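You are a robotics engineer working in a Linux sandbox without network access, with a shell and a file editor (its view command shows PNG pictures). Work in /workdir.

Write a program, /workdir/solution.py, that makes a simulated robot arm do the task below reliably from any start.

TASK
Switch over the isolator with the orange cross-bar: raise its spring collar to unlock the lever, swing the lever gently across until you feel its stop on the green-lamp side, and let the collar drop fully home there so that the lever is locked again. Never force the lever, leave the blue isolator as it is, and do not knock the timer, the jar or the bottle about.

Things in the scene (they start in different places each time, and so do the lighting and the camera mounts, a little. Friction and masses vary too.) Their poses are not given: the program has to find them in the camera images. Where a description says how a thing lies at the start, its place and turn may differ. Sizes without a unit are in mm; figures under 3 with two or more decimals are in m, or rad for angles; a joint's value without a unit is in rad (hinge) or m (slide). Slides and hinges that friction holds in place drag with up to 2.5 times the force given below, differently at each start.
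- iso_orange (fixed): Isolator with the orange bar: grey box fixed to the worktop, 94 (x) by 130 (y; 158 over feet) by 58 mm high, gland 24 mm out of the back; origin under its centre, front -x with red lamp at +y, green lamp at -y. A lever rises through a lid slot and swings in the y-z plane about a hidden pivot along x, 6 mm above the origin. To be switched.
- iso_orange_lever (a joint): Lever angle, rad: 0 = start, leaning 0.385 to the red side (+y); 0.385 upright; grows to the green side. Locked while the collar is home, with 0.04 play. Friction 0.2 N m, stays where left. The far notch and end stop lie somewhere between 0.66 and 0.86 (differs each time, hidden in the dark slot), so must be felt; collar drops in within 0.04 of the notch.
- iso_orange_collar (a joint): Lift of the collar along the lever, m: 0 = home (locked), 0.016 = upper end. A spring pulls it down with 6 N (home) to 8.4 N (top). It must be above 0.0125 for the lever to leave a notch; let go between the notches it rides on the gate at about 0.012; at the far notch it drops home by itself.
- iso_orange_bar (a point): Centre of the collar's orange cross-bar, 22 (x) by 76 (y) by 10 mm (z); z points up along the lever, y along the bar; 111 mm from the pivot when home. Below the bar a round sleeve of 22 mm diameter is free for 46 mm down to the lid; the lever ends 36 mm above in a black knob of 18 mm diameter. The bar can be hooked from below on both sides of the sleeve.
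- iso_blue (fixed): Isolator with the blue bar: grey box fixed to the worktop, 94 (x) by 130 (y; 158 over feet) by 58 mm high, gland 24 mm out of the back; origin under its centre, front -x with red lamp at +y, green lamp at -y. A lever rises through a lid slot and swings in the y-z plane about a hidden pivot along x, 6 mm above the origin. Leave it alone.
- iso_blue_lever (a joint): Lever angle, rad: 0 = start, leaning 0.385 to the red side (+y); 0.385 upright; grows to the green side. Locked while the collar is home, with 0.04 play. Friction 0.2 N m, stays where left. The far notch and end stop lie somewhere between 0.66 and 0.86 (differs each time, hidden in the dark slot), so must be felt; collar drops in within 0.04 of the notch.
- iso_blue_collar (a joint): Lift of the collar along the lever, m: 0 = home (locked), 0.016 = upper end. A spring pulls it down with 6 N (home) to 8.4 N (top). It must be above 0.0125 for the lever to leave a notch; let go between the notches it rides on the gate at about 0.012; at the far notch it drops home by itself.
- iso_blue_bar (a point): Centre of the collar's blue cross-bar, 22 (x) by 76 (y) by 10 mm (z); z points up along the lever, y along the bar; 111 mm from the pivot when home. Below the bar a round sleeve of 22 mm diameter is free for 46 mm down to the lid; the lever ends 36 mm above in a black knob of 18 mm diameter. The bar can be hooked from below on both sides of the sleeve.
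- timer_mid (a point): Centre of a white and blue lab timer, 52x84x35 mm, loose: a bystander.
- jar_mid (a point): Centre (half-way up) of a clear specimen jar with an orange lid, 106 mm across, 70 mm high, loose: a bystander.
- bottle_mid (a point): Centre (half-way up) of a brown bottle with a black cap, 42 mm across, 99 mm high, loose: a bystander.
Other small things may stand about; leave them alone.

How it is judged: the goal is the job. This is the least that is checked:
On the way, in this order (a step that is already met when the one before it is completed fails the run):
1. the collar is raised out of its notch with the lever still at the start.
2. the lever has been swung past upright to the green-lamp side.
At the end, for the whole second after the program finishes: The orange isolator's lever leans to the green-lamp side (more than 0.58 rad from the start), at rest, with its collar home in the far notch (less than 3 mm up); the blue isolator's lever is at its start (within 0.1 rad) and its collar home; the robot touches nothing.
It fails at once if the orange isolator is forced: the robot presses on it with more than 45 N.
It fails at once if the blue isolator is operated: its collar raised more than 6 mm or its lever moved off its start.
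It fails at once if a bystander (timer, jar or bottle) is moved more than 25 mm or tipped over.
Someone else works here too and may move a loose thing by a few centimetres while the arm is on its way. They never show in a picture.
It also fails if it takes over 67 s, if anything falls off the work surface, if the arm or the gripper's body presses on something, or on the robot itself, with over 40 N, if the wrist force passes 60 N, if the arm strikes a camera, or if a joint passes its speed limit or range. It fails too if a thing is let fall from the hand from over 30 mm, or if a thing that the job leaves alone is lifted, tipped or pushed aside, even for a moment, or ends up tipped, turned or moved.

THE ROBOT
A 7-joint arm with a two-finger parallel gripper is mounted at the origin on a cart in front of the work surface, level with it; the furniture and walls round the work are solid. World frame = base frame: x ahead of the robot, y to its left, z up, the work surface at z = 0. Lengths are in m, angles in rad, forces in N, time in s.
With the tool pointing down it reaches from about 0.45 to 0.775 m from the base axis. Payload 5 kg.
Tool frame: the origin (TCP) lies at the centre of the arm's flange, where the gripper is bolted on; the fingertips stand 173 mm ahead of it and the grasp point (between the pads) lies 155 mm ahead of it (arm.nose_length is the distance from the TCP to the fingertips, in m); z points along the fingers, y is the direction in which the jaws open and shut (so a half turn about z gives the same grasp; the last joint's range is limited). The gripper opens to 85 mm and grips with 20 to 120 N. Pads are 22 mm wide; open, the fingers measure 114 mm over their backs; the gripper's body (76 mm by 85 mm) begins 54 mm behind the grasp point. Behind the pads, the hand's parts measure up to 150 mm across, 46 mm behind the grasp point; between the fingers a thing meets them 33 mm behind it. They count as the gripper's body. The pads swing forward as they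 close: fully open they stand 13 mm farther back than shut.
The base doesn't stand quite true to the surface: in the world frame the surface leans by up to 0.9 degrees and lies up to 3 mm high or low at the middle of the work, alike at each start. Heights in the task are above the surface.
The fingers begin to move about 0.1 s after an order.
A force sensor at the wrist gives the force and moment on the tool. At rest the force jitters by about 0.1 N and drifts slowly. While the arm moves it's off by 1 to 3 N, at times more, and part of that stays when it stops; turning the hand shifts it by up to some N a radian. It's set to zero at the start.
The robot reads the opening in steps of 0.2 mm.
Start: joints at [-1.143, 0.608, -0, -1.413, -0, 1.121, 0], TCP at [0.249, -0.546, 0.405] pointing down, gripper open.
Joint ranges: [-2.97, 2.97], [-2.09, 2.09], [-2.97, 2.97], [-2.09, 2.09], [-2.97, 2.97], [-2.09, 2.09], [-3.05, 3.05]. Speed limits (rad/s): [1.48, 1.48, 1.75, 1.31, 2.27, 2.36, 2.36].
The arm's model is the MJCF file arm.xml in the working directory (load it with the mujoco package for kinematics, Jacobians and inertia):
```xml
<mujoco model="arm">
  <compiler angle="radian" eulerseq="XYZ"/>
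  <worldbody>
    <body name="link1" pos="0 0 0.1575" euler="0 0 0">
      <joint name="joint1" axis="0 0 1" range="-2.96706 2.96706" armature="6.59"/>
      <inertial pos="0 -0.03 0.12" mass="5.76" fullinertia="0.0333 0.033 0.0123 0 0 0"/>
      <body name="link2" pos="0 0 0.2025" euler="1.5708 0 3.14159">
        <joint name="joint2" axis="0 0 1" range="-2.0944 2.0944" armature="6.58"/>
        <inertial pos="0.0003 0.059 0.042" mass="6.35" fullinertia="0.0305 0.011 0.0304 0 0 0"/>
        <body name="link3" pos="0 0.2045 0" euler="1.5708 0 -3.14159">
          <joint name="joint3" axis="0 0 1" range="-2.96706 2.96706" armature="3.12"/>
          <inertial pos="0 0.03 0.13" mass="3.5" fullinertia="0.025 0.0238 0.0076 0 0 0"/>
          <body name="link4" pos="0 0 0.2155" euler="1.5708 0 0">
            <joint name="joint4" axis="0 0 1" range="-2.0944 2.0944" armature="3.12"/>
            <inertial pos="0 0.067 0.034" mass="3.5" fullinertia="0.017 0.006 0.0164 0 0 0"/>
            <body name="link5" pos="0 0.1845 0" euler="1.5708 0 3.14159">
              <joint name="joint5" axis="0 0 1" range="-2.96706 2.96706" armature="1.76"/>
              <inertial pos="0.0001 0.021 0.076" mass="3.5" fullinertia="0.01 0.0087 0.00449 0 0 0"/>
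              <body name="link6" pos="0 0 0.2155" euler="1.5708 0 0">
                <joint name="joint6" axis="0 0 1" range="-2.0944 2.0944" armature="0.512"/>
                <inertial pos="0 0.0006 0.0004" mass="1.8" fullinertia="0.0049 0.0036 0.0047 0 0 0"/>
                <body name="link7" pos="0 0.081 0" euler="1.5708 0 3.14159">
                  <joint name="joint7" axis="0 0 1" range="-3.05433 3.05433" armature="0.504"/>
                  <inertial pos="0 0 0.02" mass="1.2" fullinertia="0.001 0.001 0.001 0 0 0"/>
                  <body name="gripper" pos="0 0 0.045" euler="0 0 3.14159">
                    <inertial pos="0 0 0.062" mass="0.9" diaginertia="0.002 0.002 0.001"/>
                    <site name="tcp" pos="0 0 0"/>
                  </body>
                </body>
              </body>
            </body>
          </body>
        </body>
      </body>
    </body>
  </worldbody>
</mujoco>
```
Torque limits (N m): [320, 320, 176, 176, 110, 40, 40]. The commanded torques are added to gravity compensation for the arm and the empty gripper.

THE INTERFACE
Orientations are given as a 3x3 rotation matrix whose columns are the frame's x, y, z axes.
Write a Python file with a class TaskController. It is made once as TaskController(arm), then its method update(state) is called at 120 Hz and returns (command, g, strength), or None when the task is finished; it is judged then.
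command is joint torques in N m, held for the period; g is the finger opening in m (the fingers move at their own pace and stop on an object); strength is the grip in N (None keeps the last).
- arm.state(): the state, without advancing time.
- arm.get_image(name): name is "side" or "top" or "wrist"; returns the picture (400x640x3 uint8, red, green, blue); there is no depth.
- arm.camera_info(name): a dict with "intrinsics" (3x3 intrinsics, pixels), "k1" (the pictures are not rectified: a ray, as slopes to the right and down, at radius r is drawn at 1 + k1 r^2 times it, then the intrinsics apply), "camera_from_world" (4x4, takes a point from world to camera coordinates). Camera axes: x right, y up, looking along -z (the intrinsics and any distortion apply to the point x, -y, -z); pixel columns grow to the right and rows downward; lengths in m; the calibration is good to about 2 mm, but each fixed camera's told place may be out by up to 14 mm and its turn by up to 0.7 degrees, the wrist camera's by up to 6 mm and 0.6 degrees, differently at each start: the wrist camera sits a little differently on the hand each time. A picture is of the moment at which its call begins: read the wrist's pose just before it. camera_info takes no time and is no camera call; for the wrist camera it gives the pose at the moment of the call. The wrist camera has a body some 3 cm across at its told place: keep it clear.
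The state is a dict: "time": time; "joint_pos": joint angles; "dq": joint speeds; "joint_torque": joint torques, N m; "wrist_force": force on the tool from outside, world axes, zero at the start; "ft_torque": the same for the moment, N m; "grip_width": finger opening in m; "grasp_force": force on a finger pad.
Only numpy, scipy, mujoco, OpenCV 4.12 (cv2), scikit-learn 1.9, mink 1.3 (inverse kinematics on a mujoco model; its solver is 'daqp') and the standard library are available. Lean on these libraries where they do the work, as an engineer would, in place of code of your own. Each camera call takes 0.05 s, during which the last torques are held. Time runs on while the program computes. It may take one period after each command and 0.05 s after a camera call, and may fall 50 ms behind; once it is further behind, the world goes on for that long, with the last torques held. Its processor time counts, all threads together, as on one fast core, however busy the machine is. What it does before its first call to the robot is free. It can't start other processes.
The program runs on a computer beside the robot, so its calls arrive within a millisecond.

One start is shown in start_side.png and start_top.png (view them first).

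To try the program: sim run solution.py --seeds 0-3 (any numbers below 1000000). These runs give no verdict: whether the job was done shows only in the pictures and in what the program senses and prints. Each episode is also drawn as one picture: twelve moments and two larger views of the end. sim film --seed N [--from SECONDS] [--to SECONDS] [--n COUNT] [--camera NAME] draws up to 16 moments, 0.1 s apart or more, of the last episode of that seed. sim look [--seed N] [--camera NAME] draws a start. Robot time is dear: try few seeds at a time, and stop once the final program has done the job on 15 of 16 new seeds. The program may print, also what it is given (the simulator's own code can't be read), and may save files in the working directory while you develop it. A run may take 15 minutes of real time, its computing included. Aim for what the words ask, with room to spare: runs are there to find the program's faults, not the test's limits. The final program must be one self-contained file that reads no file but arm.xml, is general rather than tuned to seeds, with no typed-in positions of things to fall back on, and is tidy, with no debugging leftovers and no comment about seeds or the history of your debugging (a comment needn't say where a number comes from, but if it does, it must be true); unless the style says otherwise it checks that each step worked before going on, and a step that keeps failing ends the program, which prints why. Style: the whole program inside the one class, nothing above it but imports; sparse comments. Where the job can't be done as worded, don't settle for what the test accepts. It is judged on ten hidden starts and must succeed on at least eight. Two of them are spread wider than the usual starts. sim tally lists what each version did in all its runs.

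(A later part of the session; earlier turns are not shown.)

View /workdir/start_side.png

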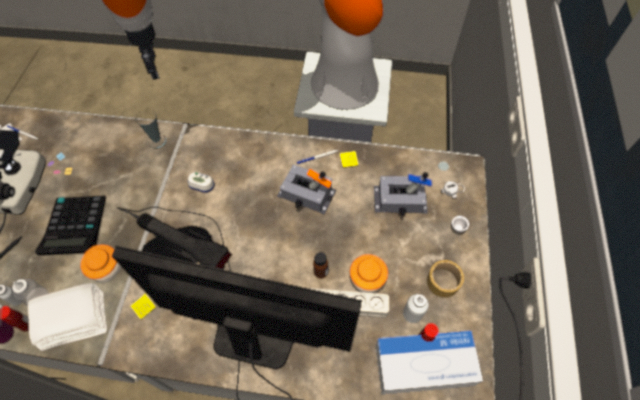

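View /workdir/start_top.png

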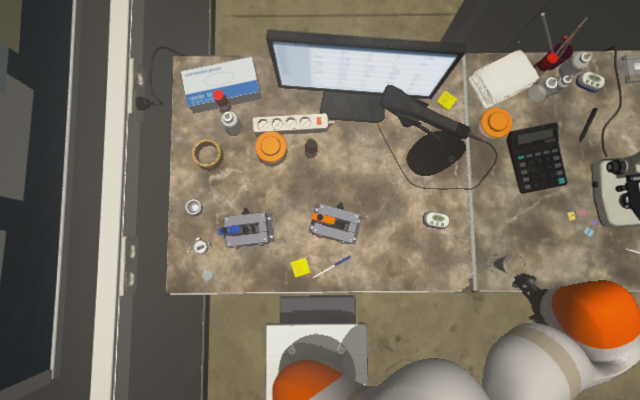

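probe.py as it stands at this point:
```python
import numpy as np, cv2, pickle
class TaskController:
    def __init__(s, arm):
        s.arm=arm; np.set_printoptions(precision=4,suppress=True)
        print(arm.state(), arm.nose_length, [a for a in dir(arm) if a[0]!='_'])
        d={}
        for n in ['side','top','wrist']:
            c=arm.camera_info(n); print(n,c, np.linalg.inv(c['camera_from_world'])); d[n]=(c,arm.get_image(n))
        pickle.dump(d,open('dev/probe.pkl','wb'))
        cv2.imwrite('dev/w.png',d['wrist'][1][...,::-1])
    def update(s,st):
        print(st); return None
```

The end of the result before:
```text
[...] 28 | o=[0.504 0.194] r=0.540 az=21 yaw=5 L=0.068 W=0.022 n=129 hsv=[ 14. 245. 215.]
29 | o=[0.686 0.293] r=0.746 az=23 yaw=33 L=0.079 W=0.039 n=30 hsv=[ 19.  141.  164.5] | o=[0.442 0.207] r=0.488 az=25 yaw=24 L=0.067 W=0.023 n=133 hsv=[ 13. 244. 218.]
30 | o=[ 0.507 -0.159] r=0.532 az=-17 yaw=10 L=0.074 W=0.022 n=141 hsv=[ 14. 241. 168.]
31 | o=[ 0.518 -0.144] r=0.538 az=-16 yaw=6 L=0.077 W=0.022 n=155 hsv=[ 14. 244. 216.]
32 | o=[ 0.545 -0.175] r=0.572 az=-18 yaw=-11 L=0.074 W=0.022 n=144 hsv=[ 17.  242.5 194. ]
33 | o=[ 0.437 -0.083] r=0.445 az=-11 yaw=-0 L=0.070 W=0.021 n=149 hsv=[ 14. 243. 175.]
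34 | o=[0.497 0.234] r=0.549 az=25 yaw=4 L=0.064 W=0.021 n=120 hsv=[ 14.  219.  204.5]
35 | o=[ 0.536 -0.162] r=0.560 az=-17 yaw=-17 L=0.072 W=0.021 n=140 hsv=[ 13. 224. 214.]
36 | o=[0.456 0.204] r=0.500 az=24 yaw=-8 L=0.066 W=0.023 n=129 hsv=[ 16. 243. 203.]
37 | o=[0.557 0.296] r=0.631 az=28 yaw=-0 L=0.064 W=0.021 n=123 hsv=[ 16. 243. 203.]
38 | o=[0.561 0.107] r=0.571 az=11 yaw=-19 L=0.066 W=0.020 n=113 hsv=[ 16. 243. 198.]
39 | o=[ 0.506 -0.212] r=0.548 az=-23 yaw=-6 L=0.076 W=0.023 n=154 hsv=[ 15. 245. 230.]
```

```bash
cd /workdir; cat > probe.py <<'E'
import cv2, mink, mujoco, pickle, numpy as np
from scipy.spatial.transform import Rotation
class TaskController:
    def __init__(self, arm):
        self.arm=arm
        self.model=mujoco.MjModel.from_xml_path('arm.xml'); self.data=mujoco.MjData(self.model)
        self.config=mink.Configuration(self.model)
        self.hand_task=mink.FrameTask('tcp','site',1.0,0.5)
        self.elbow_task=mink.PostureTask(self.model,[0,0,.005,0,0,0,0]); self.elbow_task.set_target(np.zeros(7))
        self.limits=[mink.ConfigurationLimit(self.model,min_distance_from_limits=.04)]
        self.ik(np.array([0,.6,0,-1.4,0,1.1,0]),np.array([.5,0,.2]),np.diag([1.,-1,-1]))
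        self.state=arm.state(); self.q=self.state['joint_pos'].copy(); self.dq=np.zeros(7); self.ddq=np.zeros(7); self.I=np.zeros(7)
        self.steps=self.run(); self.log=[]
    def ik(self,q,p,R,n=30):
        self.config.update(q)
        self.hand_task.set_target(mink.SE3.from_rotation_and_translation(mink.SO3.from_matrix(R),p-.155*R[:,2]))
        for _ in range(n):
            v=mink.solve_ik(self.config,[self.hand_task,self.elbow_task],1.0,'daqp',1e-6,limits=self.limits)
            s=np.abs(v).max(); self.config.integrate_inplace(v*min(1,.3/max(s,1e-9)),1.0)
            if s<1e-4:break
        return self.config.q.copy()
    def update(self,st):
        self.state=st; d=self.data; d.qpos[:]=st['joint_pos']; d.qvel[:]=st['dq']; mujoco.mj_forward(self.model,d)
        self.R=d.site_xmat[0].reshape(3,3).copy(); self.p=d.site_xpos[0]+.155*self.R[:,2]
        if next(self.steps,'done')=='done': return None
        e=self.q-st['joint_pos']; self.I=np.clip(self.I+e/120*3,-.01,.01)
        a=self.ddq+400*(e+self.I)+36*(self.dq-st['dq']); tau=np.zeros(7); mujoco.mj_mulM(self.model,d,tau,a)
        self.log.append(np.r_[st['time'],e,st['wrist_force'],st['dq'],tau])
        return tau,.085,20
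    def wait(self,T):
        t=self.state['time']
        while self.state['time']<t+T: yield
    def goto(self,p,R):
        q0=self.q.copy(); d=self.ik(q0,p,R)-q0
        T=max(.8,1.875*np.max(np.abs(d)/np.array([1.48,1.48,1.75,1.31,2.27,2.36,2.36]))/.55); t0=self.state['time']; s=0
        while s<1:
            s=min(1,(self.state['time']-t0)/T)
            self.q=q0+d*s**3*(10-15*s+6*s*s); self.dq=d*30*s*s*(1-s)**2/T; self.ddq=d*60*s*(1-s)*(1-2*s)/T**2
            yield
    def run(self):
        c=self.arm.camera_info('top'); im=self.arm.get_image('top'); out={'top':(c,im),'side':(self.arm.camera_info('side'),self.arm.get_image('side')),'views':[]}
        m=cv2.inRange(cv2.cvtColor(im,cv2.COLOR_RGB2HSV),(5,170,50),(22,255,255))
        n,l=cv2.connectedComponents(cv2.dilate(m,np.ones((5,5)))); T=np.linalg.inv(c['camera_from_world'])
        for i in range(1,n):
            uv=np.argwhere((l==i)&(m>0))[:,::-1]
            if len(uv)<60: continue
            xy=cv2.undistortPoints(uv.reshape(-1,1,2).astype(float),c['intrinsics'],np.array([c['k1'],0,0,0]))[:,0]
            d=np.c_[xy[:,0],-xy[:,1],-np.ones(len(xy))]@T[:3,:3].T; p=T[:3,3]+d*((.109-T[2,3])/d[:,2:])
            (x,y),(a,b),t=cv2.minAreaRect(p[:,:2].astype('f4'))
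            if abs(max(a,b)-.072)<.02 and min(a,b)<.035: bar=np.array([x,y,.109]); yaw=np.radians((t+90*(a>b)+90)%180-90)
        out['guess']=(bar,yaw); az=np.arctan2(bar[1],bar[0]); print(bar,yaw)
        yield
        for turn,tilt,out_tilt,h in [(-1.5,0,0,.17),(-1.5,.35,0,.11),(0,0,0,.12),(0,0,.25,.12),(1.5,.35,0,.11),(1.5,0,0,.10),(1.5,0,0,.19)]:
            R=Rotation.from_euler('ZXYZ',[az,tilt*np.sign(bar[1]),out_tilt,turn]).as_matrix()@np.diag([1.,-1,-1])
            yield from self.goto(bar-h*R[:,2],R); yield from self.wait(.3)
            out['views'].append((self.arm.camera_info('wrist'),self.arm.get_image('wrist'),self.p,self.R))
            print(self.state['time'],(self.p-bar+h*R[:,2]).round(4),self.state['wrist_force'].round(1),self.q.round(2))
        out['log']=np.array(self.log)
        pickle.dump(out,open('dev/v_%d_%d.pkl'%(bar[0]*1000,bar[1]*1000),'wb'))
E
sim run probe.py --seeds 20; sim run probe.py --seeds 37; ls dev pics | grep -v look
```

```text
seed 20: stopped at 0.11 s: the program stopped with an error, or used up its computing time (0.11 s)
  peaks (forces smoothed over 0.04 s; joint_speed as a share of its limit): {'wrist_N': 0.04, 'joint_speed': 0.0}
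  printed:
    Traceback (most recent call last):
      File "/workdir/probe.py", line 25, in update
        if next(self.steps,'done')=='done': return None
           ~~~~^^^^^^^^^^^^^^^^^^^
      File "/workdir/probe.py", line 54, in run
        R=Rotation.from_euler('ZXYZ',[az,tilt*np.sign(bar[1]),out_tilt,turn]).as_matrix()@np.diag([1.,-1,-1])
          ~~~~~~~~~~~~~~~~~~~^^^^^^^^^^^^^^^^^^^^^^^^^^^^^^^^^^^^^^^^^^^^^^^^
      File "scipy/spatial/transform/_rotation.pyx", line 1413, in scipy.spatial.transform._rotation.Rotation.from_euler
    ValueError: Expected axis specification to be a non-empty string of upto 3 characters, got ZXYZ
    [ 0.45757112 -0.22163716  0.109     ] -0.015890815908393807
1 run
seed 37: stopped at 0.11 s: the program stopped with an error, or used up its computing time (0.11 s)
  peaks (forces smoothed over 0.04 s; joint_speed as a share of its limit): {'wrist_N': 0.02, 'joint_speed': 0.0}
  printed:
    Traceback (most recent call last):
      File "/workdir/probe.py", line 25, in update
        if next(self.steps,'done')=='done': return None
           ~~~~^^^^^^^^^^^^^^^^^^^
      File "/workdir/probe.py", line 54, in run
        R=Rotation.from_euler('ZXYZ',[az,tilt*np.sign(bar[1]),out_tilt,turn]).as_matrix()@np.diag([1.,-1,-1])
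          ~~~~~~~~~~~~~~~~~~~^^^^^^^^^^^^^^^^^^^^^^^^^^^^^^^^^^^^^^^^^^^^^^^^
      File "scipy/spatial/transform/_rotation.pyx", line 1413, in scipy.spatial.transform._rotation.Rotation.from_euler
    ValueError: Expected axis specification to be a non-empty string of upto 3 characters, got ZXYZ
    [0.55635923 0.33695897 0.109     ] 0.022001079086714538
1 run
dev:
coarse.py
m.png
probe.pkl
tri.py
w.png

pics:
```

```bash
cd /workdir; sed -i "s/R=Rotation.from_euler('ZXYZ',\[az,tilt\*np.sign(bar\[1\]),out_tilt,turn\]).as_matrix()/R=(Rotation.from_euler('z',az)*Rotation.from_euler('XYZ',[tilt*np.sign(bar[1]),out_tilt,turn])).as_matrix()/" probe.py; sim run probe.py --seeds 20,37; ls dev pics | grep -v look
cat > dev/show.py <<'E'
import pickle,glob,cv2,numpy as np
rows=[]
for f in sorted(glob.glob('dev/v_*.pkl')):
    v=pickle.load(open(f,'rb'))['views'];I=[x[1][60:330,170:500,::-1] for x in v]+[np.zeros((270,330,3),'u1')]
    rows+=[np.hstack(I[:4]),np.hstack(I[4:])]
cv2.imwrite('dev/m.png',cv2.resize(np.vstack(rows),None,fx=1.4,fy=1.4))
E
python dev/show.py
```

View /workdir/dev/m.png

```text
seed 20: ran (13.42 s)
  peaks (forces smoothed over 0.04 s; joint_speed as a share of its limit): {'wrist_N': 2.17, 'joint_speed': 0.55}
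  printed:
    [ 0.45757112 -0.22163716  0.109     ] -0.015890815908393807
    2.5917 [-0.  0. -0.] [ 2.3 -0.3  0.1] [-0.45  0.38 -0.   -1.68 -0.    1.08  1.5 ]
    3.7 [ 0.  0. -0.] [ 2.8 -0.1 -0.8] [-0.19  0.53 -0.   -1.71 -0.4   1.03  1.98]
    6.875 [0. 0. 0.] [-1.8 -1.   0.2] [-0.45  0.44  0.   -1.74 -0.    0.96  0.  ]
    8.025 [-0.  0. -0.] [-1.3 -1.1  0.8] [-0.45  0.66  0.   -1.42 -0.    1.31  0.  ]
    9.8167 [ 0. -0.  0.] [-1.  -5.   1.5] [-0.19  0.53  0.   -1.71 -0.4   1.03 -1.02]
    10.9417 [0. 0. 0.] [-1.3 -5.3  0.1] [-0.45  0.47  0.   -1.75 -0.    0.92 -1.5 ]
    12.0667 [-0.  0.  0.] [-1.4 -5.4  0.2] [-0.45  0.36  0.   -1.66 -0.    1.12 -1.5 ]
seed 37: ran (15.56 s)
  peaks (forces smoothed over 0.04 s; joint_speed as a share of its limit): {'wrist_N': 2.2, 'joint_speed': 0.55}
  printed:
    [0.55635923 0.33695897 0.109     ] 0.022001079086714538
    4.3083 [-0. -0.  0.] [ 0.1 -0.5 -0.1] [ 0.54  0.7   0.   -1.18 -0.    1.26  1.5 ]
    5.425 [ 0. -0. -0.] [-0.  -0.8  0.2] [ 0.34  0.81  0.   -1.21  0.37  1.22  1.15]
    7.4 [0. 0. 0.] [ 1.5 -3.1  0. ] [ 0.54  0.74  0.   -1.24 -0.    1.16  0.  ]
    8.9833 [-0. -0.  0.] [ 1.9 -3.1  0.1] [ 0.54  1.02  0.   -0.76  0.    1.61  0.  ]
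    11.975 [-0. -0. -0.] [ 4.5 -1.3 -0.8] [ 0.34  0.81  0.   -1.21  0.37  1.22 -1.85]
    13.0917 [ 0. -0.  0.] [ 4.2 -1.  -0.4] [ 0.54  0.76 -0.   -1.26  0.    1.12 -1.5 ]
    14.2083 [-0. -0.  0.] [ 4.5 -1.1 -0. ] [ 0.54  0.68 -0.   -1.16 -0.    1.3  -1.5 ]
seed 20 drawn, picture: /workdir/pics/film_5_20.png
seed 37 drawn, picture: /workdir/pics/film_5_37.png
2 run
dev:
coarse.py
m.png
probe.pkl
tri.py
v_457_-221.pkl
v_556_336.pkl
w.png

pics:
film_5_20.png
film_5_37.png
```

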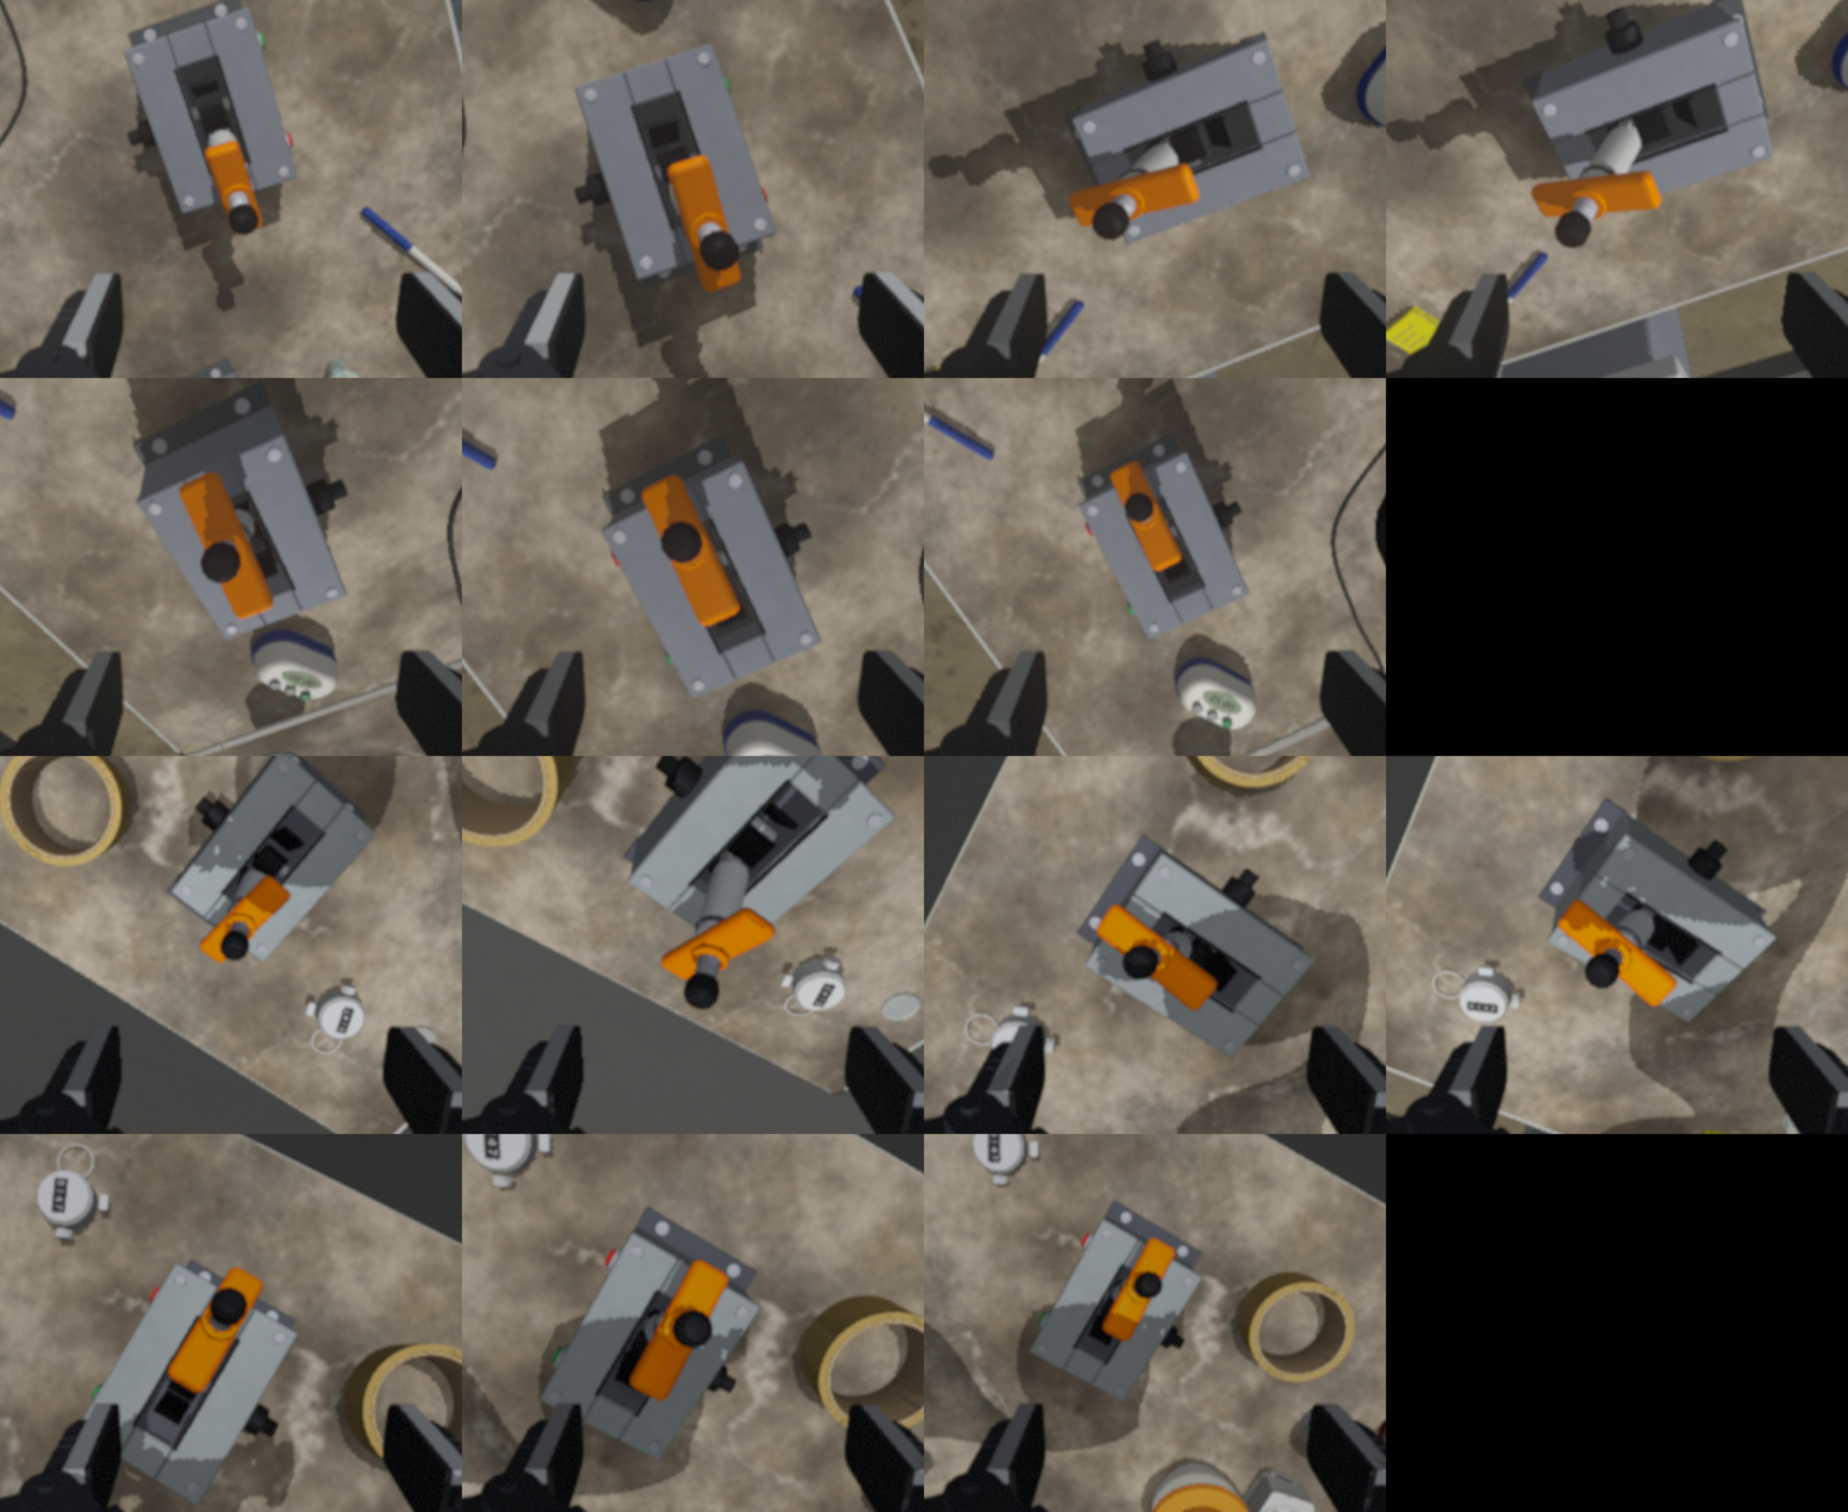

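```bash
cd /workdir; cat > dev/fit.py <<'E'
import pickle,glob,cv2,numpy as np,itertools,time
from scipy.optimize import least_squares
from scipy.spatial.transform import Rotation
np.set_printoptions(precision=2,suppress=True,linewidth=160)
def slopes(c,uv): return cv2.undistortPoints(uv.reshape(-1,1,2).astype(float),c['intrinsics'],np.array([c['k1'],0,0,0]))[:,0]
def outline(c,im,near):
    core=cv2.inRange(cv2.cvtColor(im,cv2.COLOR_RGB2HSV),(5,185,45),(22,255,255))
    core=cv2.morphologyEx(core,cv2.MORPH_OPEN,np.ones((3,3)))
    n,l,st,cen=cv2.connectedComponentsWithStats(cv2.dilate(core,np.ones((5,5))))
    p=c['camera_from_world']@np.r_[near,1];u=p[:2]*[1,-1]/-p[2]
    d=np.linalg.norm(slopes(c,cen)-u,axis=1)*-p[2]
    reg=np.isin(l,[i for i in range(1,n) if d[i]<.05 and st[i,4]>80])
    ch=(im[...,0].astype('f4')-im[...,2])*reg
    x,y,w,h=cv2.boundingRect(reg.astype('u1'))
    ex=(ch-.55*cv2.dilate(ch,np.ones((5,5)))-1)[y:y+h,x:x+w]
    m=cv2.resize(ex,None,fx=4,fy=4)>0
    hull=cv2.convexHull(cv2.findNonZero(m.astype('u1')))[:,0]
    return slopes(c,(hull+.5)/4-.5+[x,y])
A=np.linspace(0,2*np.pi,32,endpoint=False);N=np.c_[np.cos(A),np.sin(A)]
def fit(views,bar,yaw,r=.002,zs=.003):
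    C=np.array(list(itertools.product((-1,1),repeat=3)))*(np.array([.011,.038,.005])-r)
    obs=[(c['camera_from_world'],(o@N.T).max(0),c['intrinsics'][0,0]) for c,o in views]
    def res(x):
        P=Rotation.from_euler('ZX',[x[3],-x[4]]).apply(C)+x[:3];E=Rotation.from_rotvec(x[8:11]).as_matrix();out=[]
        for T,s,f in obs:
            p=(P@T[:3,:3].T+T[:3,3]-x[5:8])@E
            u=p[:,:2]*[1,-1]/-p[:,2:]
            out.append((((u@N.T)+r/-p[:,2:]*np.sqrt(1+(u@N.T)**2)).max(0)-s)*f+x[11])
        return np.r_[np.concatenate(out)/1.,(x[2]-.109)/zs,(x[4]-.385)/.02,x[5:8]/.0035,x[8:11]/.006,x[11]]
    s=least_squares(res,np.r_[bar,yaw,.385,np.zeros(7)],loss='soft_l1',x_scale=np.r_[[.003]*3,.02,.02,[.003]*3,[.006]*3,1])
    return s.x,s.fun[:-9].reshape(len(views),-1)
if __name__=='__main__':
  for f in sorted(glob.glob('dev/v_*.pkl')):
    D=pickle.load(open(f,'rb'));bar,yaw=D['guess'];V=[(v[0],outline(v[0],v[1],bar)) for v in D['views']]
    print(f)
    for r in(.001,.002,.003,.004): print(r,fit(V,bar,yaw,r)[1].std(1))
    for sub,zs in [(range(7),.003),(range(7),1),([1,2,3,4,5,6],1),([2,4,5,6],.003),([2,5,6],.003),([0,2,5],.003),([0,2,4],.003),([0,3,4],.003),([0,3,5,6],.003),([3,5,6],.003),([5],.003)]:
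        t=time.time();x,e=fit([V[i] for i in sub],bar,yaw,.003,zs);print(list(sub),x[:3]*1e3,np.degrees(x[3:5]),x[5:8]*1e3,np.degrees(x[8:11]),x[11:],e.std().round(2),round(time.time()-t,3))
    L=D['log'];print('err',np.abs(L[:,1:8]).max(0)*1e3, np.diff(L[:,0]).max())
E
python dev/fit.py
```

```text
dev/v_457_-221.pkl
0.001 [5.28 0.6  0.55 0.73 0.88 0.78 0.68]
0.002 [5.24 0.46 0.43 0.57 0.69 0.59 0.61]
0.003 [5.21 0.33 0.33 0.43 0.52 0.42 0.54]
0.004 [5.18 0.25 0.28 0.33 0.38 0.29 0.48]
[0, 1, 2, 3, 4, 5, 6] [ 460.55 -205.44  107.38] [-3.6  23.72] [-1.16 -0.3  -1.79] [ 0.05 -0.32 -0.14] [-1.24] 2.48 0.057
[0, 1, 2, 3, 4, 5, 6] [ 460.55 -205.44  107.34] [-3.61 23.72] [-1.16 -0.28 -1.81] [ 0.05 -0.32 -0.14] [-1.23] 2.48 0.055
[1, 2, 3, 4, 5, 6] [ 460.59 -205.26  107.52] [-3.66 23.06] [-0.88 -1.2   0.67] [ 0.25 -0.21 -0.02] [-0.87] 0.48 0.123
[2, 4, 5, 6] [ 460.79 -205.43  106.15] [-3.74 22.43] [-0.83 -0.11  0.05] [ 0.13 -0.23 -0.06] [-0.77] 0.45 0.099
[2, 5, 6] [ 460.83 -205.43  108.27] [-3.54 23.39] [-0.7  -0.96  0.75] [ 0.19 -0.22 -0.07] [-0.76] 0.37 0.085
[0, 2, 5] [ 459.76 -205.57  113.64] [-2.24 29.09] [-6.87  4.6  -4.35] [-1.82 -1.78 -0.16] [-2.33] 2.06 0.107
[0, 2, 4] [ 458.65 -203.8   113.81] [-0.97 28.23] [-20.59   4.46   0.07] [-2.07 -4.58 -0.07] [-1.93] 1.83 0.106
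[0, 3, 4] [ 459.24 -204.66  112.85] [-2.02 26.42] [-14.6    1.81  -1.51] [-1.33 -3.33 -0.37] [-2.33] 2.11 0.084
[0, 3, 5, 6] [ 460.58 -205.97  110.8 ] [-3.31 25.56] [-0.52 -1.72 -0.58] [ 0.06 -0.26 -0.22] [-1.35] 2.86 0.107
[3, 5, 6] [ 460.73 -205.37  108.5 ] [-3.34 23.85] [-0.68 -1.13  0.37] [ 0.21 -0.2  -0.02] [-0.84] 0.4 0.079
[5] [ 460.71 -205.52  108.4 ] [-3.37 21.9 ] [ 0.   -0.24  0.78] [-0.02 -0.01 -0.  ] [-0.79] 0.36 0.061
err [1.65 1.02 0.26 1.79 2.46 1.75 2.53] 0.1083
dev/v_556_336.pkl
0.001 [0.42 0.9  0.8  0.72 0.74 0.75 0.55]
0.002 [0.37 0.8  0.66 0.52 0.58 0.6  0.45]
0.003 [0.36 0.72 0.54 0.34 0.43 0.46 0.36]
0.004 [0.39 0.65 0.47 0.26 0.29 0.35 0.28]
[0, 1, 2, 3, 4, 5, 6] [548.09 333.34 105.45] [-2.92 21.98] [1.82 0.32 4.65] [-0.44  0.09  0.19] [-1.42] 0.5 0.113
[0, 1, 2, 3, 4, 5, 6] [548.08 333.34 105.38] [-2.92 21.98] [1.82 0.36 4.62] [-0.44  0.09  0.19] [-1.42] 0.5 0.117
[1, 2, 3, 4, 5, 6] [548.02 333.36 105.23] [-2.97 22.03] [1.95 0.46 4.73] [-0.45  0.13  0.2 ] [-1.39] 0.52 0.103
[2, 4, 5, 6] [547.92 332.9  103.95] [-3.25 21.33] [ 1.4  -0.1   4.84] [-0.34  0.06  0.04] [-1.11] 0.34 0.092
[2, 5, 6] [547.93 332.83 105.67] [-3.23 20.79] [ 1.65 -0.58  5.82] [-0.36  0.1   0.05] [-1.19] 0.31 0.082
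[0, 2, 5] [548.16 333.02 105.34] [-3.18 21.64] [ 1.53 -2.69  4.03] [0.16 0.02 0.02] [-1.49] 0.36 0.063
[0, 2, 4] [548.31 333.11 105.17] [-2.96 22.04] [ 1.6  -1.95  4.13] [0.05 0.05 0.01] [-1.41] 0.33 0.062
[0, 3, 4] [548.2  333.34 105.16] [-3.13 21.97] [ 1.81 -0.68  2.94] [-0.19  0.06  0.04] [-1.66] 0.37 0.069
[0, 3, 5, 6] [548.06 333.35 106.2 ] [-3.33 21.67] [ 2.17 -0.75  5.12] [-0.29  0.14  0.09] [-1.42] 0.36 0.083
[3, 5, 6] [547.95 333.35 105.71] [-3.51 21.71] [ 1.89 -0.34  5.1 ] [-0.33  0.1   0.06] [-1.32] 0.35 0.066
[5] [546.32 333.32 105.78] [-3.61 22.  ] [ 0.   -0.91  4.92] [-0.04 -0.   -0.  ] [-1.34] 0.33 0.051
err [1.16 0.6  0.19 0.83 2.16 0.98 2.14] 0.1083
```

```bash
cd /workdir; cat > solution.py <<'E'
import itertools

import cv2
import mink
import mujoco
import numpy as np
from scipy.optimize import least_squares
from scipy.spatial.transform import Rotation


class TaskController:
    """Finds the orange isolator, pinches its cross-bar from above and switches it by feel.

    "angle" is the lever's travel from its start, "lean" a tilt from the vertical towards the
    red lamp, and "slant" the hand's lean less the lever's. The steps are generators that
    yield once per control period.
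    """

    class Failure(Exception):
        pass

    DT = 1 / 120
    SPEED_LIMITS = np.array([1.48, 1.48, 1.75, 1.31, 2.27, 2.36, 2.36])
    SHOULDER = np.array([0.0, 0.0, 0.36])
    TCP_TO_GRASP = 0.155
    WRIST_TO_GRASP = 0.281
    WRIST_MIN_REACH = 0.43   # the elbow's range ends just inside this
    WRIST_MAX_RADIUS = 0.75
    WRIST_MAX_SIDE = 0.385   # keeps the wrist off the side wall

    START_LEAN = 0.385
    BAR_RADIUS = 0.111
    BAR_HEIGHT = 0.109
    BAR_HALF_SIZE = np.array([0.011, 0.038, 0.005])
    BAR_ROUNDING = 0.0035
    COLLAR_TRAVEL = 0.016
    GATE_LIFT = 0.012
    STOP_FROM, STOP_TO = 0.60, 0.88

    BAR_AHEAD = 0.009        # of the grasp point, so that the knob clears the palm
    HOVER = 0.07
    OPENING = 0.05
    GRIP = 20.0
    PULL = 14.0
    STOP_FORCE = 7.0
    GIVE = 0.0012            # m/s per N

    def __init__(self, arm):
        self.arm = arm
        self.model = mujoco.MjModel.from_xml_path("arm.xml")
        self.data = mujoco.MjData(self.model)
        self.config = mink.Configuration(self.model)
        self.hand_task = mink.FrameTask("tcp", "site", position_cost=1.0, orientation_cost=0.5)
        self.elbow_task = mink.PostureTask(self.model, [0, 0, 0.005, 0, 0, 0, 0])
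        self.elbow_task.set_target(np.zeros(7))
        self.limits = [mink.ConfigurationLimit(self.model, min_distance_from_limits=0.03)]

        self.state = arm.state()
        self.q = self.state["joint_pos"].copy()
        self.dq, self.ddq, self.integral = np.zeros((3, 7))
        self.force, self.tare = np.zeros((2, 3))
        self.opening = 0.085
        self.in_contact = False
        self.steps = self.run()

    def update(self, state):
        self.state = state
        self.data.qpos[:], self.data.qvel[:] = state["joint_pos"], state["dq"]
        mujoco.mj_forward(self.model, self.data)
        self.force += 0.25 * (state["wrist_force"] - self.force)
        try:
            next(self.steps)
        except StopIteration:
            return None
        except self.Failure as reason:
            print(f"Gave up: {reason}")
            return None
        error = self.q - state["joint_pos"]
        if not self.in_contact:
            self.integral = np.clip(self.integral + 3 * self.DT * error, -0.005, 0.005)
        accel = self.ddq + 400 * (error + self.integral) + 36 * (self.dq - state["dq"])
        torque = np.zeros(7)
        mujoco.mj_mulM(self.model, self.data, torque, accel)
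        return torque, self.opening, self.GRIP

    # The job

    def run(self):
        yield from self.locate()
        self.angle, self.lift = 0.0, 0.0
        setbacks = 0
        while True:
            try:
                if (yield from self.stroke()):
                    yield from self.confirm()
                    return
            except self.Failure as reason:
                setbacks += 1
                if setbacks == 3 or self.state["time"] > 45:
                    raise
                print(f"Trying again: {reason}")

    def stroke(self):
        """One grasp's worth of swinging; returns whether the lever was locked at its stop."""
        goal = self.plan_stroke()
        self.radius, self.shift = self.BAR_RADIUS + self.lift, 0.0
        self.opening = self.OPENING
        yield from self.move_to(*self.hand_pose(self.HOVER))
        try:
            yield from self.take_hold()
            yield from self.raise_collar()
            at_stop = yield from self.swing(goal)
            yield from self.lower_collar(at_stop)
        except self.Failure:
            yield from self.let_go()
            yield from self.inspect()
            raise
        yield from self.let_go()
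        return at_stop

    def plan_stroke(self):
        """Sets the slant and returns the angle to swing to; short of the far side if the wrist
        has no room for the whole swing with one grasp."""
        options = []
        for goal in (self.STOP_TO, 0.53, 0.4, 0.25):
            if goal < min(self.angle + 0.12, self.STOP_TO):
                continue
            leans = self.START_LEAN - np.linspace(self.angle, goal, 9)
            bars = self.pivot + (self.BAR_RADIUS + self.GATE_LIFT) * self.axes(leans)[:, :, 2]
            for slant in np.linspace(-0.6, 0.6, 41):
                ups = self.axes(leans + slant)[:, :, 2]
                wrists = np.vstack([bars + (self.WRIST_TO_GRASP + h) * ups for h in (0, self.HOVER)])
                if (np.linalg.norm(wrists - self.SHOULDER, axis=1).min() > self.WRIST_MIN_REACH
                        and np.linalg.norm(wrists[:, :2], axis=1).max() < self.WRIST_MAX_RADIUS
                        and np.abs(wrists[:, 1]).max() < self.WRIST_MAX_SIDE):
                    options.append((np.abs(leans + slant).max() - 0.7 * goal, goal, slant))
        if not options:
            raise self.Failure("the lever is out of the arm's reach")
        _, goal, self.slant = min(options)
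        return goal

    def take_hold(self):
        yield from self.wait(0.2)
        self.tare = self.force.copy()
        self.height = self.HOVER
        for share in self.ramp(1.8):
            self.height = self.HOVER * (1 - share)
            yield from self.track()
            if np.linalg.norm(self.load()) > 8:
                raise self.Failure("the hand met something on its way down to the bar")
        self.hold_still()
        yield from self.wait(0.2)
        self.tare = self.force.copy()
        self.in_contact = True
        self.opening = 0.0
        for _ in self.ramp(1.2):
            yield from self.comply(pull=0.0)
        self.check_grip()

    def raise_collar(self):
        travel = yield from self.slide_collar(self.PULL)
        if abs(self.lift + travel - self.COLLAR_TRAVEL) > 0.003:
            raise self.Failure(f"the collar rose {1000 * travel:.1f} mm from {1000 * self.lift:.1f} mm")

    def swing(self, goal):
        """Swings to the goal or to the stop; returns whether the stop was felt."""
        start, speed, drag = self.angle, 0.0, 0.0
        far = goal == self.STOP_TO
        end = goal + 0.08 if far else goal
        while self.angle < end - 0.002:
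            wanted = min(0.25 if self.angle < self.STOP_FROM - 0.04 else 0.1, 4 * (end - self.angle) + 0.02)
            speed += np.clip(wanted - speed, -self.DT, 0.6 * self.DT)
            self.angle += speed * self.DT
            yield from self.comply(self.PULL)
            self.check_grip()
            resistance = self.load()[1]
            if self.angle < max(self.STOP_FROM, start + 0.04):
                drag += 0.02 * (resistance - drag)
            if resistance > drag + self.STOP_FORCE or resistance > 18:
                felt_at = self.bar_place()[0]
                if felt_at < self.STOP_FROM:
                    raise self.Failure(f"the lever stuck at {felt_at:.2f} rad")
                print(f"Felt the stop at {felt_at:.2f} rad with {resistance:.1f} N")
                yield from self.ease_to(felt_at - 0.01)
                return True
        if far:
            raise self.Failure("felt no stop on the green side")
        return False

    def ease_to(self, angle):
        start = self.angle
        for share in self.ramp(0.5):
            self.angle = start + share * (angle - start)
            yield from self.comply(self.PULL)

    def lower_collar(self, at_stop):
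        travel = yield from self.slide_collar(-3.0)
        self.lift = 0.0 if at_stop else self.GATE_LIFT
        if abs(self.COLLAR_TRAVEL + travel - self.lift) > 0.003:
            raise self.Failure(f"the collar sank {-1000 * travel:.1f} mm at {self.angle:.2f} rad")

    def slide_collar(self, pull):
        """Follows the collar until it rests against the given pull; returns how far it rose."""
        start, began = self.bar_place()[1], self.state["time"]
        moving = began
        while self.state["time"] < moving + 0.25:
            yield from self.comply(pull)
            self.check_grip()
            if abs(pull + self.load()[2]) > 1.2:
                moving = self.state["time"]
            if self.state["time"] > began + 6 or abs(self.bar_place()[1] - start) > 0.022:
                raise self.Failure("the collar did not come to rest")
        print('slide', self.bar_place()[1] - start)
        return self.bar_place()[1] - start

    def check_grip(self):
        if abs(self.state["grip_width"] - 2 * self.BAR_HALF_SIZE[0]) > 0.005:
            raise self.Failure("the bar is not between the pads")
        if np.linalg.norm(self.load()) > 30:
            raise self.Failure("the lever resists too much")

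    def let_go(self):
        self.hold_still()
        self.opening = self.OPENING
        yield from self.wait(0.7)
        if self.state["grip_width"] < self.OPENING - 0.01:
            yield from self.wait(1.0)
        self.in_contact = False
        self.angle = self.bar_place()[0] if self.height == 0 else self.angle
        start = self.height
        for share in self.ramp(1.2):
            self.height = start + share * (self.HOVER - start)
            yield from self.track()
        self.hold_still()

    def confirm(self):
        yield from self.inspect()
        report = f"lever at {self.angle:.2f} rad, collar {1000 * self.lift:.1f} mm up"
        if self.angle < self.STOP_FROM or self.lift > self.GATE_LIFT / 2:
            raise self.Failure(f"not locked on the green side: {report}")
        print(f"Switched and locked: {report}")

    # Geometry and force

    def axes(self, lean):
        """Columns: along the pivot, towards the red side, and up, for one lean or several."""
        return (Rotation.from_euler("z", self.yaw) * Rotation.from_rotvec(np.multiply.outer(lean, [-1, 0, 0]))).as_matrix()

    def hand_pose(self, height):
        """Grasp point and hand axes for holding the bar, drawn back by height; camera on the red side."""
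        lever = self.axes(self.START_LEAN - self.angle)
        across, side, up = self.axes(self.START_LEAN - self.angle + self.slant).T
        bar = self.pivot + lever @ [self.shift, 0, self.radius]
        return bar + (self.BAR_AHEAD + height) * up, np.column_stack([side, across, -up])

    def bar_place(self):
        """Lever angle and distance from the pivot of the bar in the hand."""
        fingers = self.data.site_xmat[0].reshape(3, 3)[:, 2]
        bar = self.data.site_xpos[0] + (self.TCP_TO_GRASP + self.BAR_AHEAD) * fingers
        _, y, z = (bar - self.pivot) @ self.axes(0.0)
        return self.START_LEAN - np.arctan2(y, z), np.hypot(y, z)

    def load(self):
        """Force on the hand in the lever's axes."""
        return (self.force - self.tare) @ self.axes(self.START_LEAN - self.angle)

    def comply(self, pull):
        across, _, up = self.load()
        self.shift += self.DT * np.clip(0.5 * self.GIVE * across, -0.01, 0.01)
        self.radius += self.DT * np.clip(self.GIVE * (pull + up), -0.012, 0.012)
        yield from self.track()

    # Motion

    def solve_ik(self, point, hand, iterations):
        self.config.update(self.q)
        self.hand_task.set_target(mink.SE3.from_rotation_and_translation(
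            mink.SO3.from_matrix(hand), point - self.TCP_TO_GRASP * hand[:, 2]))
        for _ in range(iterations):
            step = mink.solve_ik(self.config, [self.hand_task, self.elbow_task], 1.0, "daqp", 1e-6, limits=self.limits)
            size = np.abs(step).max()
            self.config.integrate_inplace(step, 0.3 / max(size, 0.3))
            if size < 1e-4:
                break
        if np.linalg.norm(self.hand_task.compute_error(self.config)) > 0.005:
            raise self.Failure("a pose is out of the arm's reach")
        return self.config.q.copy()

    def track(self):
        step = self.solve_ik(*self.hand_pose(self.height), iterations=1) - self.q
        step /= max(1.0, np.max(np.abs(step) / (0.5 * self.SPEED_LIMITS * self.DT)))
        self.q, self.dq = self.q + step, step / self.DT
        yield

    def move_to(self, point, hand):
        start = self.q
        span = self.solve_ik(point, hand, iterations=40) - start
        duration = max(1.0, 3.4 * np.max(np.abs(span) / self.SPEED_LIMITS))
        yield
        for s in np.linspace(0, 1, round(duration / self.DT)):
            self.q = start + span * s ** 3 * (10 - 15 * s + 6 * s ** 2)
            self.dq = span * 30 * (s * (1 - s)) ** 2 / duration
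            self.ddq = span * 60 * s * (1 - s) * (1 - 2 * s) / duration ** 2
            yield

    def hold_still(self):
        self.dq = np.zeros(7)

    def ramp(self, duration):
        return 0.5 - 0.5 * np.cos(np.linspace(0, np.pi, round(duration / self.DT)))

    def wait(self, duration):
        for _ in range(round(duration / self.DT)):
            yield

    # Vision

    def locate(self):
        """Sets the pivot, the yaw and the wrist camera's mounting error."""
        for name in ("top", "side", "top"):
            for bar, self.yaw in self.candidates(name)[:2]:
                try:
                    views = []
                    for turn, height in ((0.0, 0.15), (np.pi / 2, 0.19), (np.pi / 2, 0.11)):
                        views.append((yield from self.look(bar, turn, height)))
                    self.fit_isolator(views, bar)
                    return
                except self.Failure as reason:
                    print(f"Looking again: {reason}")
                if self.state["time"] > 30:
                    break
        raise self.Failure("the orange bar was not found")

    def candidates(self, name):
        """Place and yaw of the bar-shaped orange things in a fixed camera, best first."""
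        camera = self.arm.camera_info(name)
        mask = self.orange(self.arm.get_image(name), 165)
        count, labels = cv2.connectedComponents(cv2.dilate(mask, np.ones((5, 5))))
        pixels = np.argwhere(mask)
        pose = np.linalg.inv(camera["camera_from_world"])
        found = []
        for label in range(1, count):
            blob = pixels[labels[tuple(pixels.T)] == label]
            if len(blob) < 40:
                continue
            rays = np.c_[self.slopes(camera, blob[:, ::-1]), np.ones(len(blob))] * [1, -1, -1] @ pose[:3, :3].T
            points = pose[:2, 3] + rays[:, :2] * (self.BAR_HEIGHT - pose[2, 3]) / rays[:, 2:]
            centre, size, degrees = cv2.minAreaRect(points.astype(np.float32))
            yaw = np.radians((degrees + 90 * (size[0] > size[1]) + 90) % 180 - 90)
            misfit = abs(max(size) - 0.071) + 2 * abs(min(size) - 0.022)
            if misfit < 0.045 and centre[0] > 0 and 0.35 < np.hypot(*centre) < 0.8:
                found.append((misfit, np.r_[centre, self.BAR_HEIGHT], yaw))
        return [entry[1:] for entry in sorted(found, key=lambda entry: entry[0])]

    def look(self, bar, turn, height):
        """Pictures the bar from above; returns the camera and the bar's outline as ray slopes."""
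        hand = Rotation.from_euler("ZX", [self.yaw + turn, np.pi]).as_matrix()
        yield from self.move_to(bar + [0, 0, height], hand)
        yield from self.wait(0.3)
        camera = self.arm.camera_info("wrist")
        image = self.arm.get_image("wrist")
        mask = cv2.morphologyEx(self.orange(image, 185), cv2.MORPH_OPEN, np.ones((3, 3)))
        _, labels, stats, centres = cv2.connectedComponentsWithStats(cv2.dilate(mask, np.ones((5, 5))))
        x, y, z, _ = camera["camera_from_world"] @ np.r_[bar, 1]
        misses = np.linalg.norm(self.slopes(camera, centres) * -z - [x, -y], axis=1)
        near = (misses < 0.06) & (stats[:, cv2.CC_STAT_AREA] > 120)
        near[0] = False
        if not near.any():
            raise self.Failure("the wrist camera does not see the bar")
        region = near[labels].astype(np.uint8)
        left, top, width, rows = cv2.boundingRect(region)
        # The edge lies where red-minus-blue falls to about half of its local peak, in light or shade.
        colour = ((image[..., 0].astype(np.float32) - image[..., 2]) * region)[top:top + rows, left:left + width]
        inside = cv2.resize(colour - 0.55 * cv2.dilate(colour, np.ones((5, 5))), None, fx=4, fy=4) > 1
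        hull = cv2.convexHull(cv2.findNonZero(inside.astype(np.uint8)))[:, 0]
        yield
        return camera, self.slopes(camera, (hull + 0.5) / 4 - 0.5 + [left, top])

    def fit_isolator(self, views, guess):
        def residuals(x):
            bar, yaw, lean, mount = x[:3], x[3], x[4], x[5:]
            priors = np.r_[bar[2] - self.BAR_HEIGHT, lean - self.START_LEAN, mount] / spread[2:][np.arange(10) != 1]
            return np.r_[self.outline_errors(views, bar, yaw, lean, mount), priors]

        spread = np.r_[[0.003] * 3, 0.02, 0.008, [0.0035] * 3, [0.006] * 3, 1.0]
        start = np.r_[guess, self.yaw, self.START_LEAN, np.zeros(7)]
        x = self.fit(residuals, start, spread)
        self.yaw, self.mount = x[3], x[5:]
        self.pivot = x[:3] - self.BAR_RADIUS * self.axes(x[4])[:, 2]
        print('fit', x.round(4))

    def inspect(self):
        """Measures the lever's angle and the collar's lift with the wrist camera."""
        def bar_at(angle, lift):
            return self.pivot + (self.BAR_RADIUS + lift) * self.axes(self.START_LEAN - angle)[:, 2]

        def residuals(x):
            return self.outline_errors(views, bar_at(*x), self.yaw, self.START_LEAN - x[0], self.mount)

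        views = []
        for turn in (np.pi / 2, 0.0):
            views.append((yield from self.look(bar_at(self.angle, 0.0) + [0, 0, 0], turn, 0.14)))
        self.angle, self.lift = self.fit(residuals, [self.angle, self.lift], [0.02, 0.003])

    def fit(self, residuals, start, spread):
        result = least_squares(residuals, start, x_scale=spread, loss="soft_l1", ftol=1e-4, max_nfev=40)
        misfit = np.abs(result.fun).mean()
        print('misfit', misfit)
        if misfit > 1.5:
            raise self.Failure(f"the orange shape is not the bar ({misfit:.1f} px off)")
        return result.x

    def outline_errors(self, views, bar, yaw, lean, mount):
        """Pixels by which a modelled bar overreaches the seen outlines, all round.
        mount holds the camera's shift, its turn, and the outlines' swelling in pixels."""
        turns = np.linspace(0, 2 * np.pi, 32, endpoint=False)
        directions = np.array([np.cos(turns), np.sin(turns)])
        corners = np.array(list(itertools.product((-1, 1), repeat=3))) * (self.BAR_HALF_SIZE - self.BAR_ROUNDING)
        corners = bar + Rotation.from_euler("ZX", [yaw, -lean]).apply(corners)
        twist = Rotation.from_rotvec(mount[3:6]).as_matrix()
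        errors = []
        for camera, outline in views:
            pose = camera["camera_from_world"]
            points = (corners @ pose[:3, :3].T + pose[:3, 3] - mount[:3]) @ twist * [1, -1, -1]
            reach = (points[:, :2] / points[:, 2:]) @ directions
            reach += self.BAR_ROUNDING / points[:, 2:] * np.sqrt(1 + reach ** 2)
            errors.append((reach.max(0) - (outline @ directions).max(0)) * camera["intrinsics"][0, 0] + mount[6])
        return np.concatenate(errors)

    @staticmethod
    def orange(image, saturation):
        return cv2.inRange(cv2.cvtColor(image, cv2.COLOR_RGB2HSV), (5, saturation, 45), (22, 255, 255))

    @staticmethod
    def slopes(camera, pixels):
        distortion = np.array([camera["k1"], 0, 0, 0])
        return cv2.undistortPoints(pixels.reshape(-1, 1, 2).astype(float), camera["intrinsics"], distortion)[:, 0]
E
cat > dev/wrap.py <<'E'

Base = TaskController
class TaskController(Base):
    def update(self, st):
        r = Base.update(self, st)
        if not hasattr(self, 'L'): self.L = []
        if hasattr(self, 'height'):
            self.L.append(np.r_[st['time'], self.angle, self.bar_place(), self.radius, self.shift, self.load(), st['grip_width'], st['grasp_force'], st['ft_torque'] @ self.axes(0.0), self.slant, st['joint_pos']])
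        if r is None and self.L:
            name = 'dev/log_%d_%d.npy' % (self.pivot[0]*1e3, self.pivot[1]*1e3); np.save(name, self.L); print(name, 'slants', sorted({round(float(l[14]),2) for l in self.L}), 'qmax', np.abs(np.array(self.L)[:,15:]).max(0).round(2))
        return r
E
cat > dev/plot.py <<'E'
import sys,numpy as np,cv2
cols=[]
for f in sys.argv[1:]:
    L=np.load(f);t=L[:,0];W=1700//len(sys.argv[1:]);rows=[]
    for name,ser,lo,hi,st in [('angle',[L[:,1],L[:,2]],-.1,1,.1),('radius mm',[(L[:,3]-.111)*1e3,(L[:,4]-.111)*1e3,L[:,5]*1e3],-6,24,2),('load x,t,r',[L[:,6],L[:,7],L[:,8]],-20,20,5),('width, grasp',[L[:,9]*1e3,L[:,10]],0,55,5)]:
        im=np.full((300,W,3),255,'u1');Y=lambda v:300-(np.clip(v,lo,hi)-lo)/(hi-lo)*300;X=lambda v:(v-t[0])/(t[-1]-t[0])*W
        for g in np.arange(lo,hi,st):cv2.line(im,(0,int(Y(g))),(W,int(Y(g))),(225,)*3);cv2.putText(im,'%g'%round(g,2),(0,int(Y(g))),0,.35,0)
        for g in range(int(t[0])+1,int(t[-1])+1):cv2.line(im,(int(X(g)),0),(int(X(g)),300),(225,)*3);cv2.putText(im,str(g),(int(X(g)),295),0,.35,0)
        for s,c in zip(ser,[(0,0,255),(0,150,0),(255,0,0)]):cv2.polylines(im,[np.c_[X(t),Y(s)].astype('i4')],0,c)
        cv2.putText(im,name,(40,15),0,.5,0);rows.append(im)
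    cols.append(np.vstack(rows))
cv2.imwrite('dev/m.png',np.hstack(cols))
E
cat solution.py dev/wrap.py > trial.py; sim run trial.py --seeds 1
```

```text
seed 1: ran (38.28 s)
  peaks (forces smoothed over 0.04 s; joint_speed as a share of its limit): {'wrist_N': 17.13, 'joint_speed': 0.55}
  printed:
    misfit 0.23539221780268624
    fit [ 4.532e-01 -1.000e-03  1.079e-01  3.491e-01  3.828e-01  4.100e-03
      3.000e-04  1.700e-03  3.400e-03 -2.300e-03  0.000e+00 -7.001e-01]
    slide 0.016146708007377053
    slide -0.0036580990021641835
    slide 0.0036167384012433523
    Felt the stop at 0.83 rad with 7.5 N
    slide -0.01617060399899732
    misfit 1.1366334776535418
    Switched and locked: lever at 0.80 rad, collar -0.9 mm up
    dev/log_467_-39.npy slants [-0.12, 0.33] qmax [0.28 0.63 0.   2.03 0.48 1.07 2.36]
seed 1 drawn, picture: /workdir/pics/film_6_1.png
1 run
```

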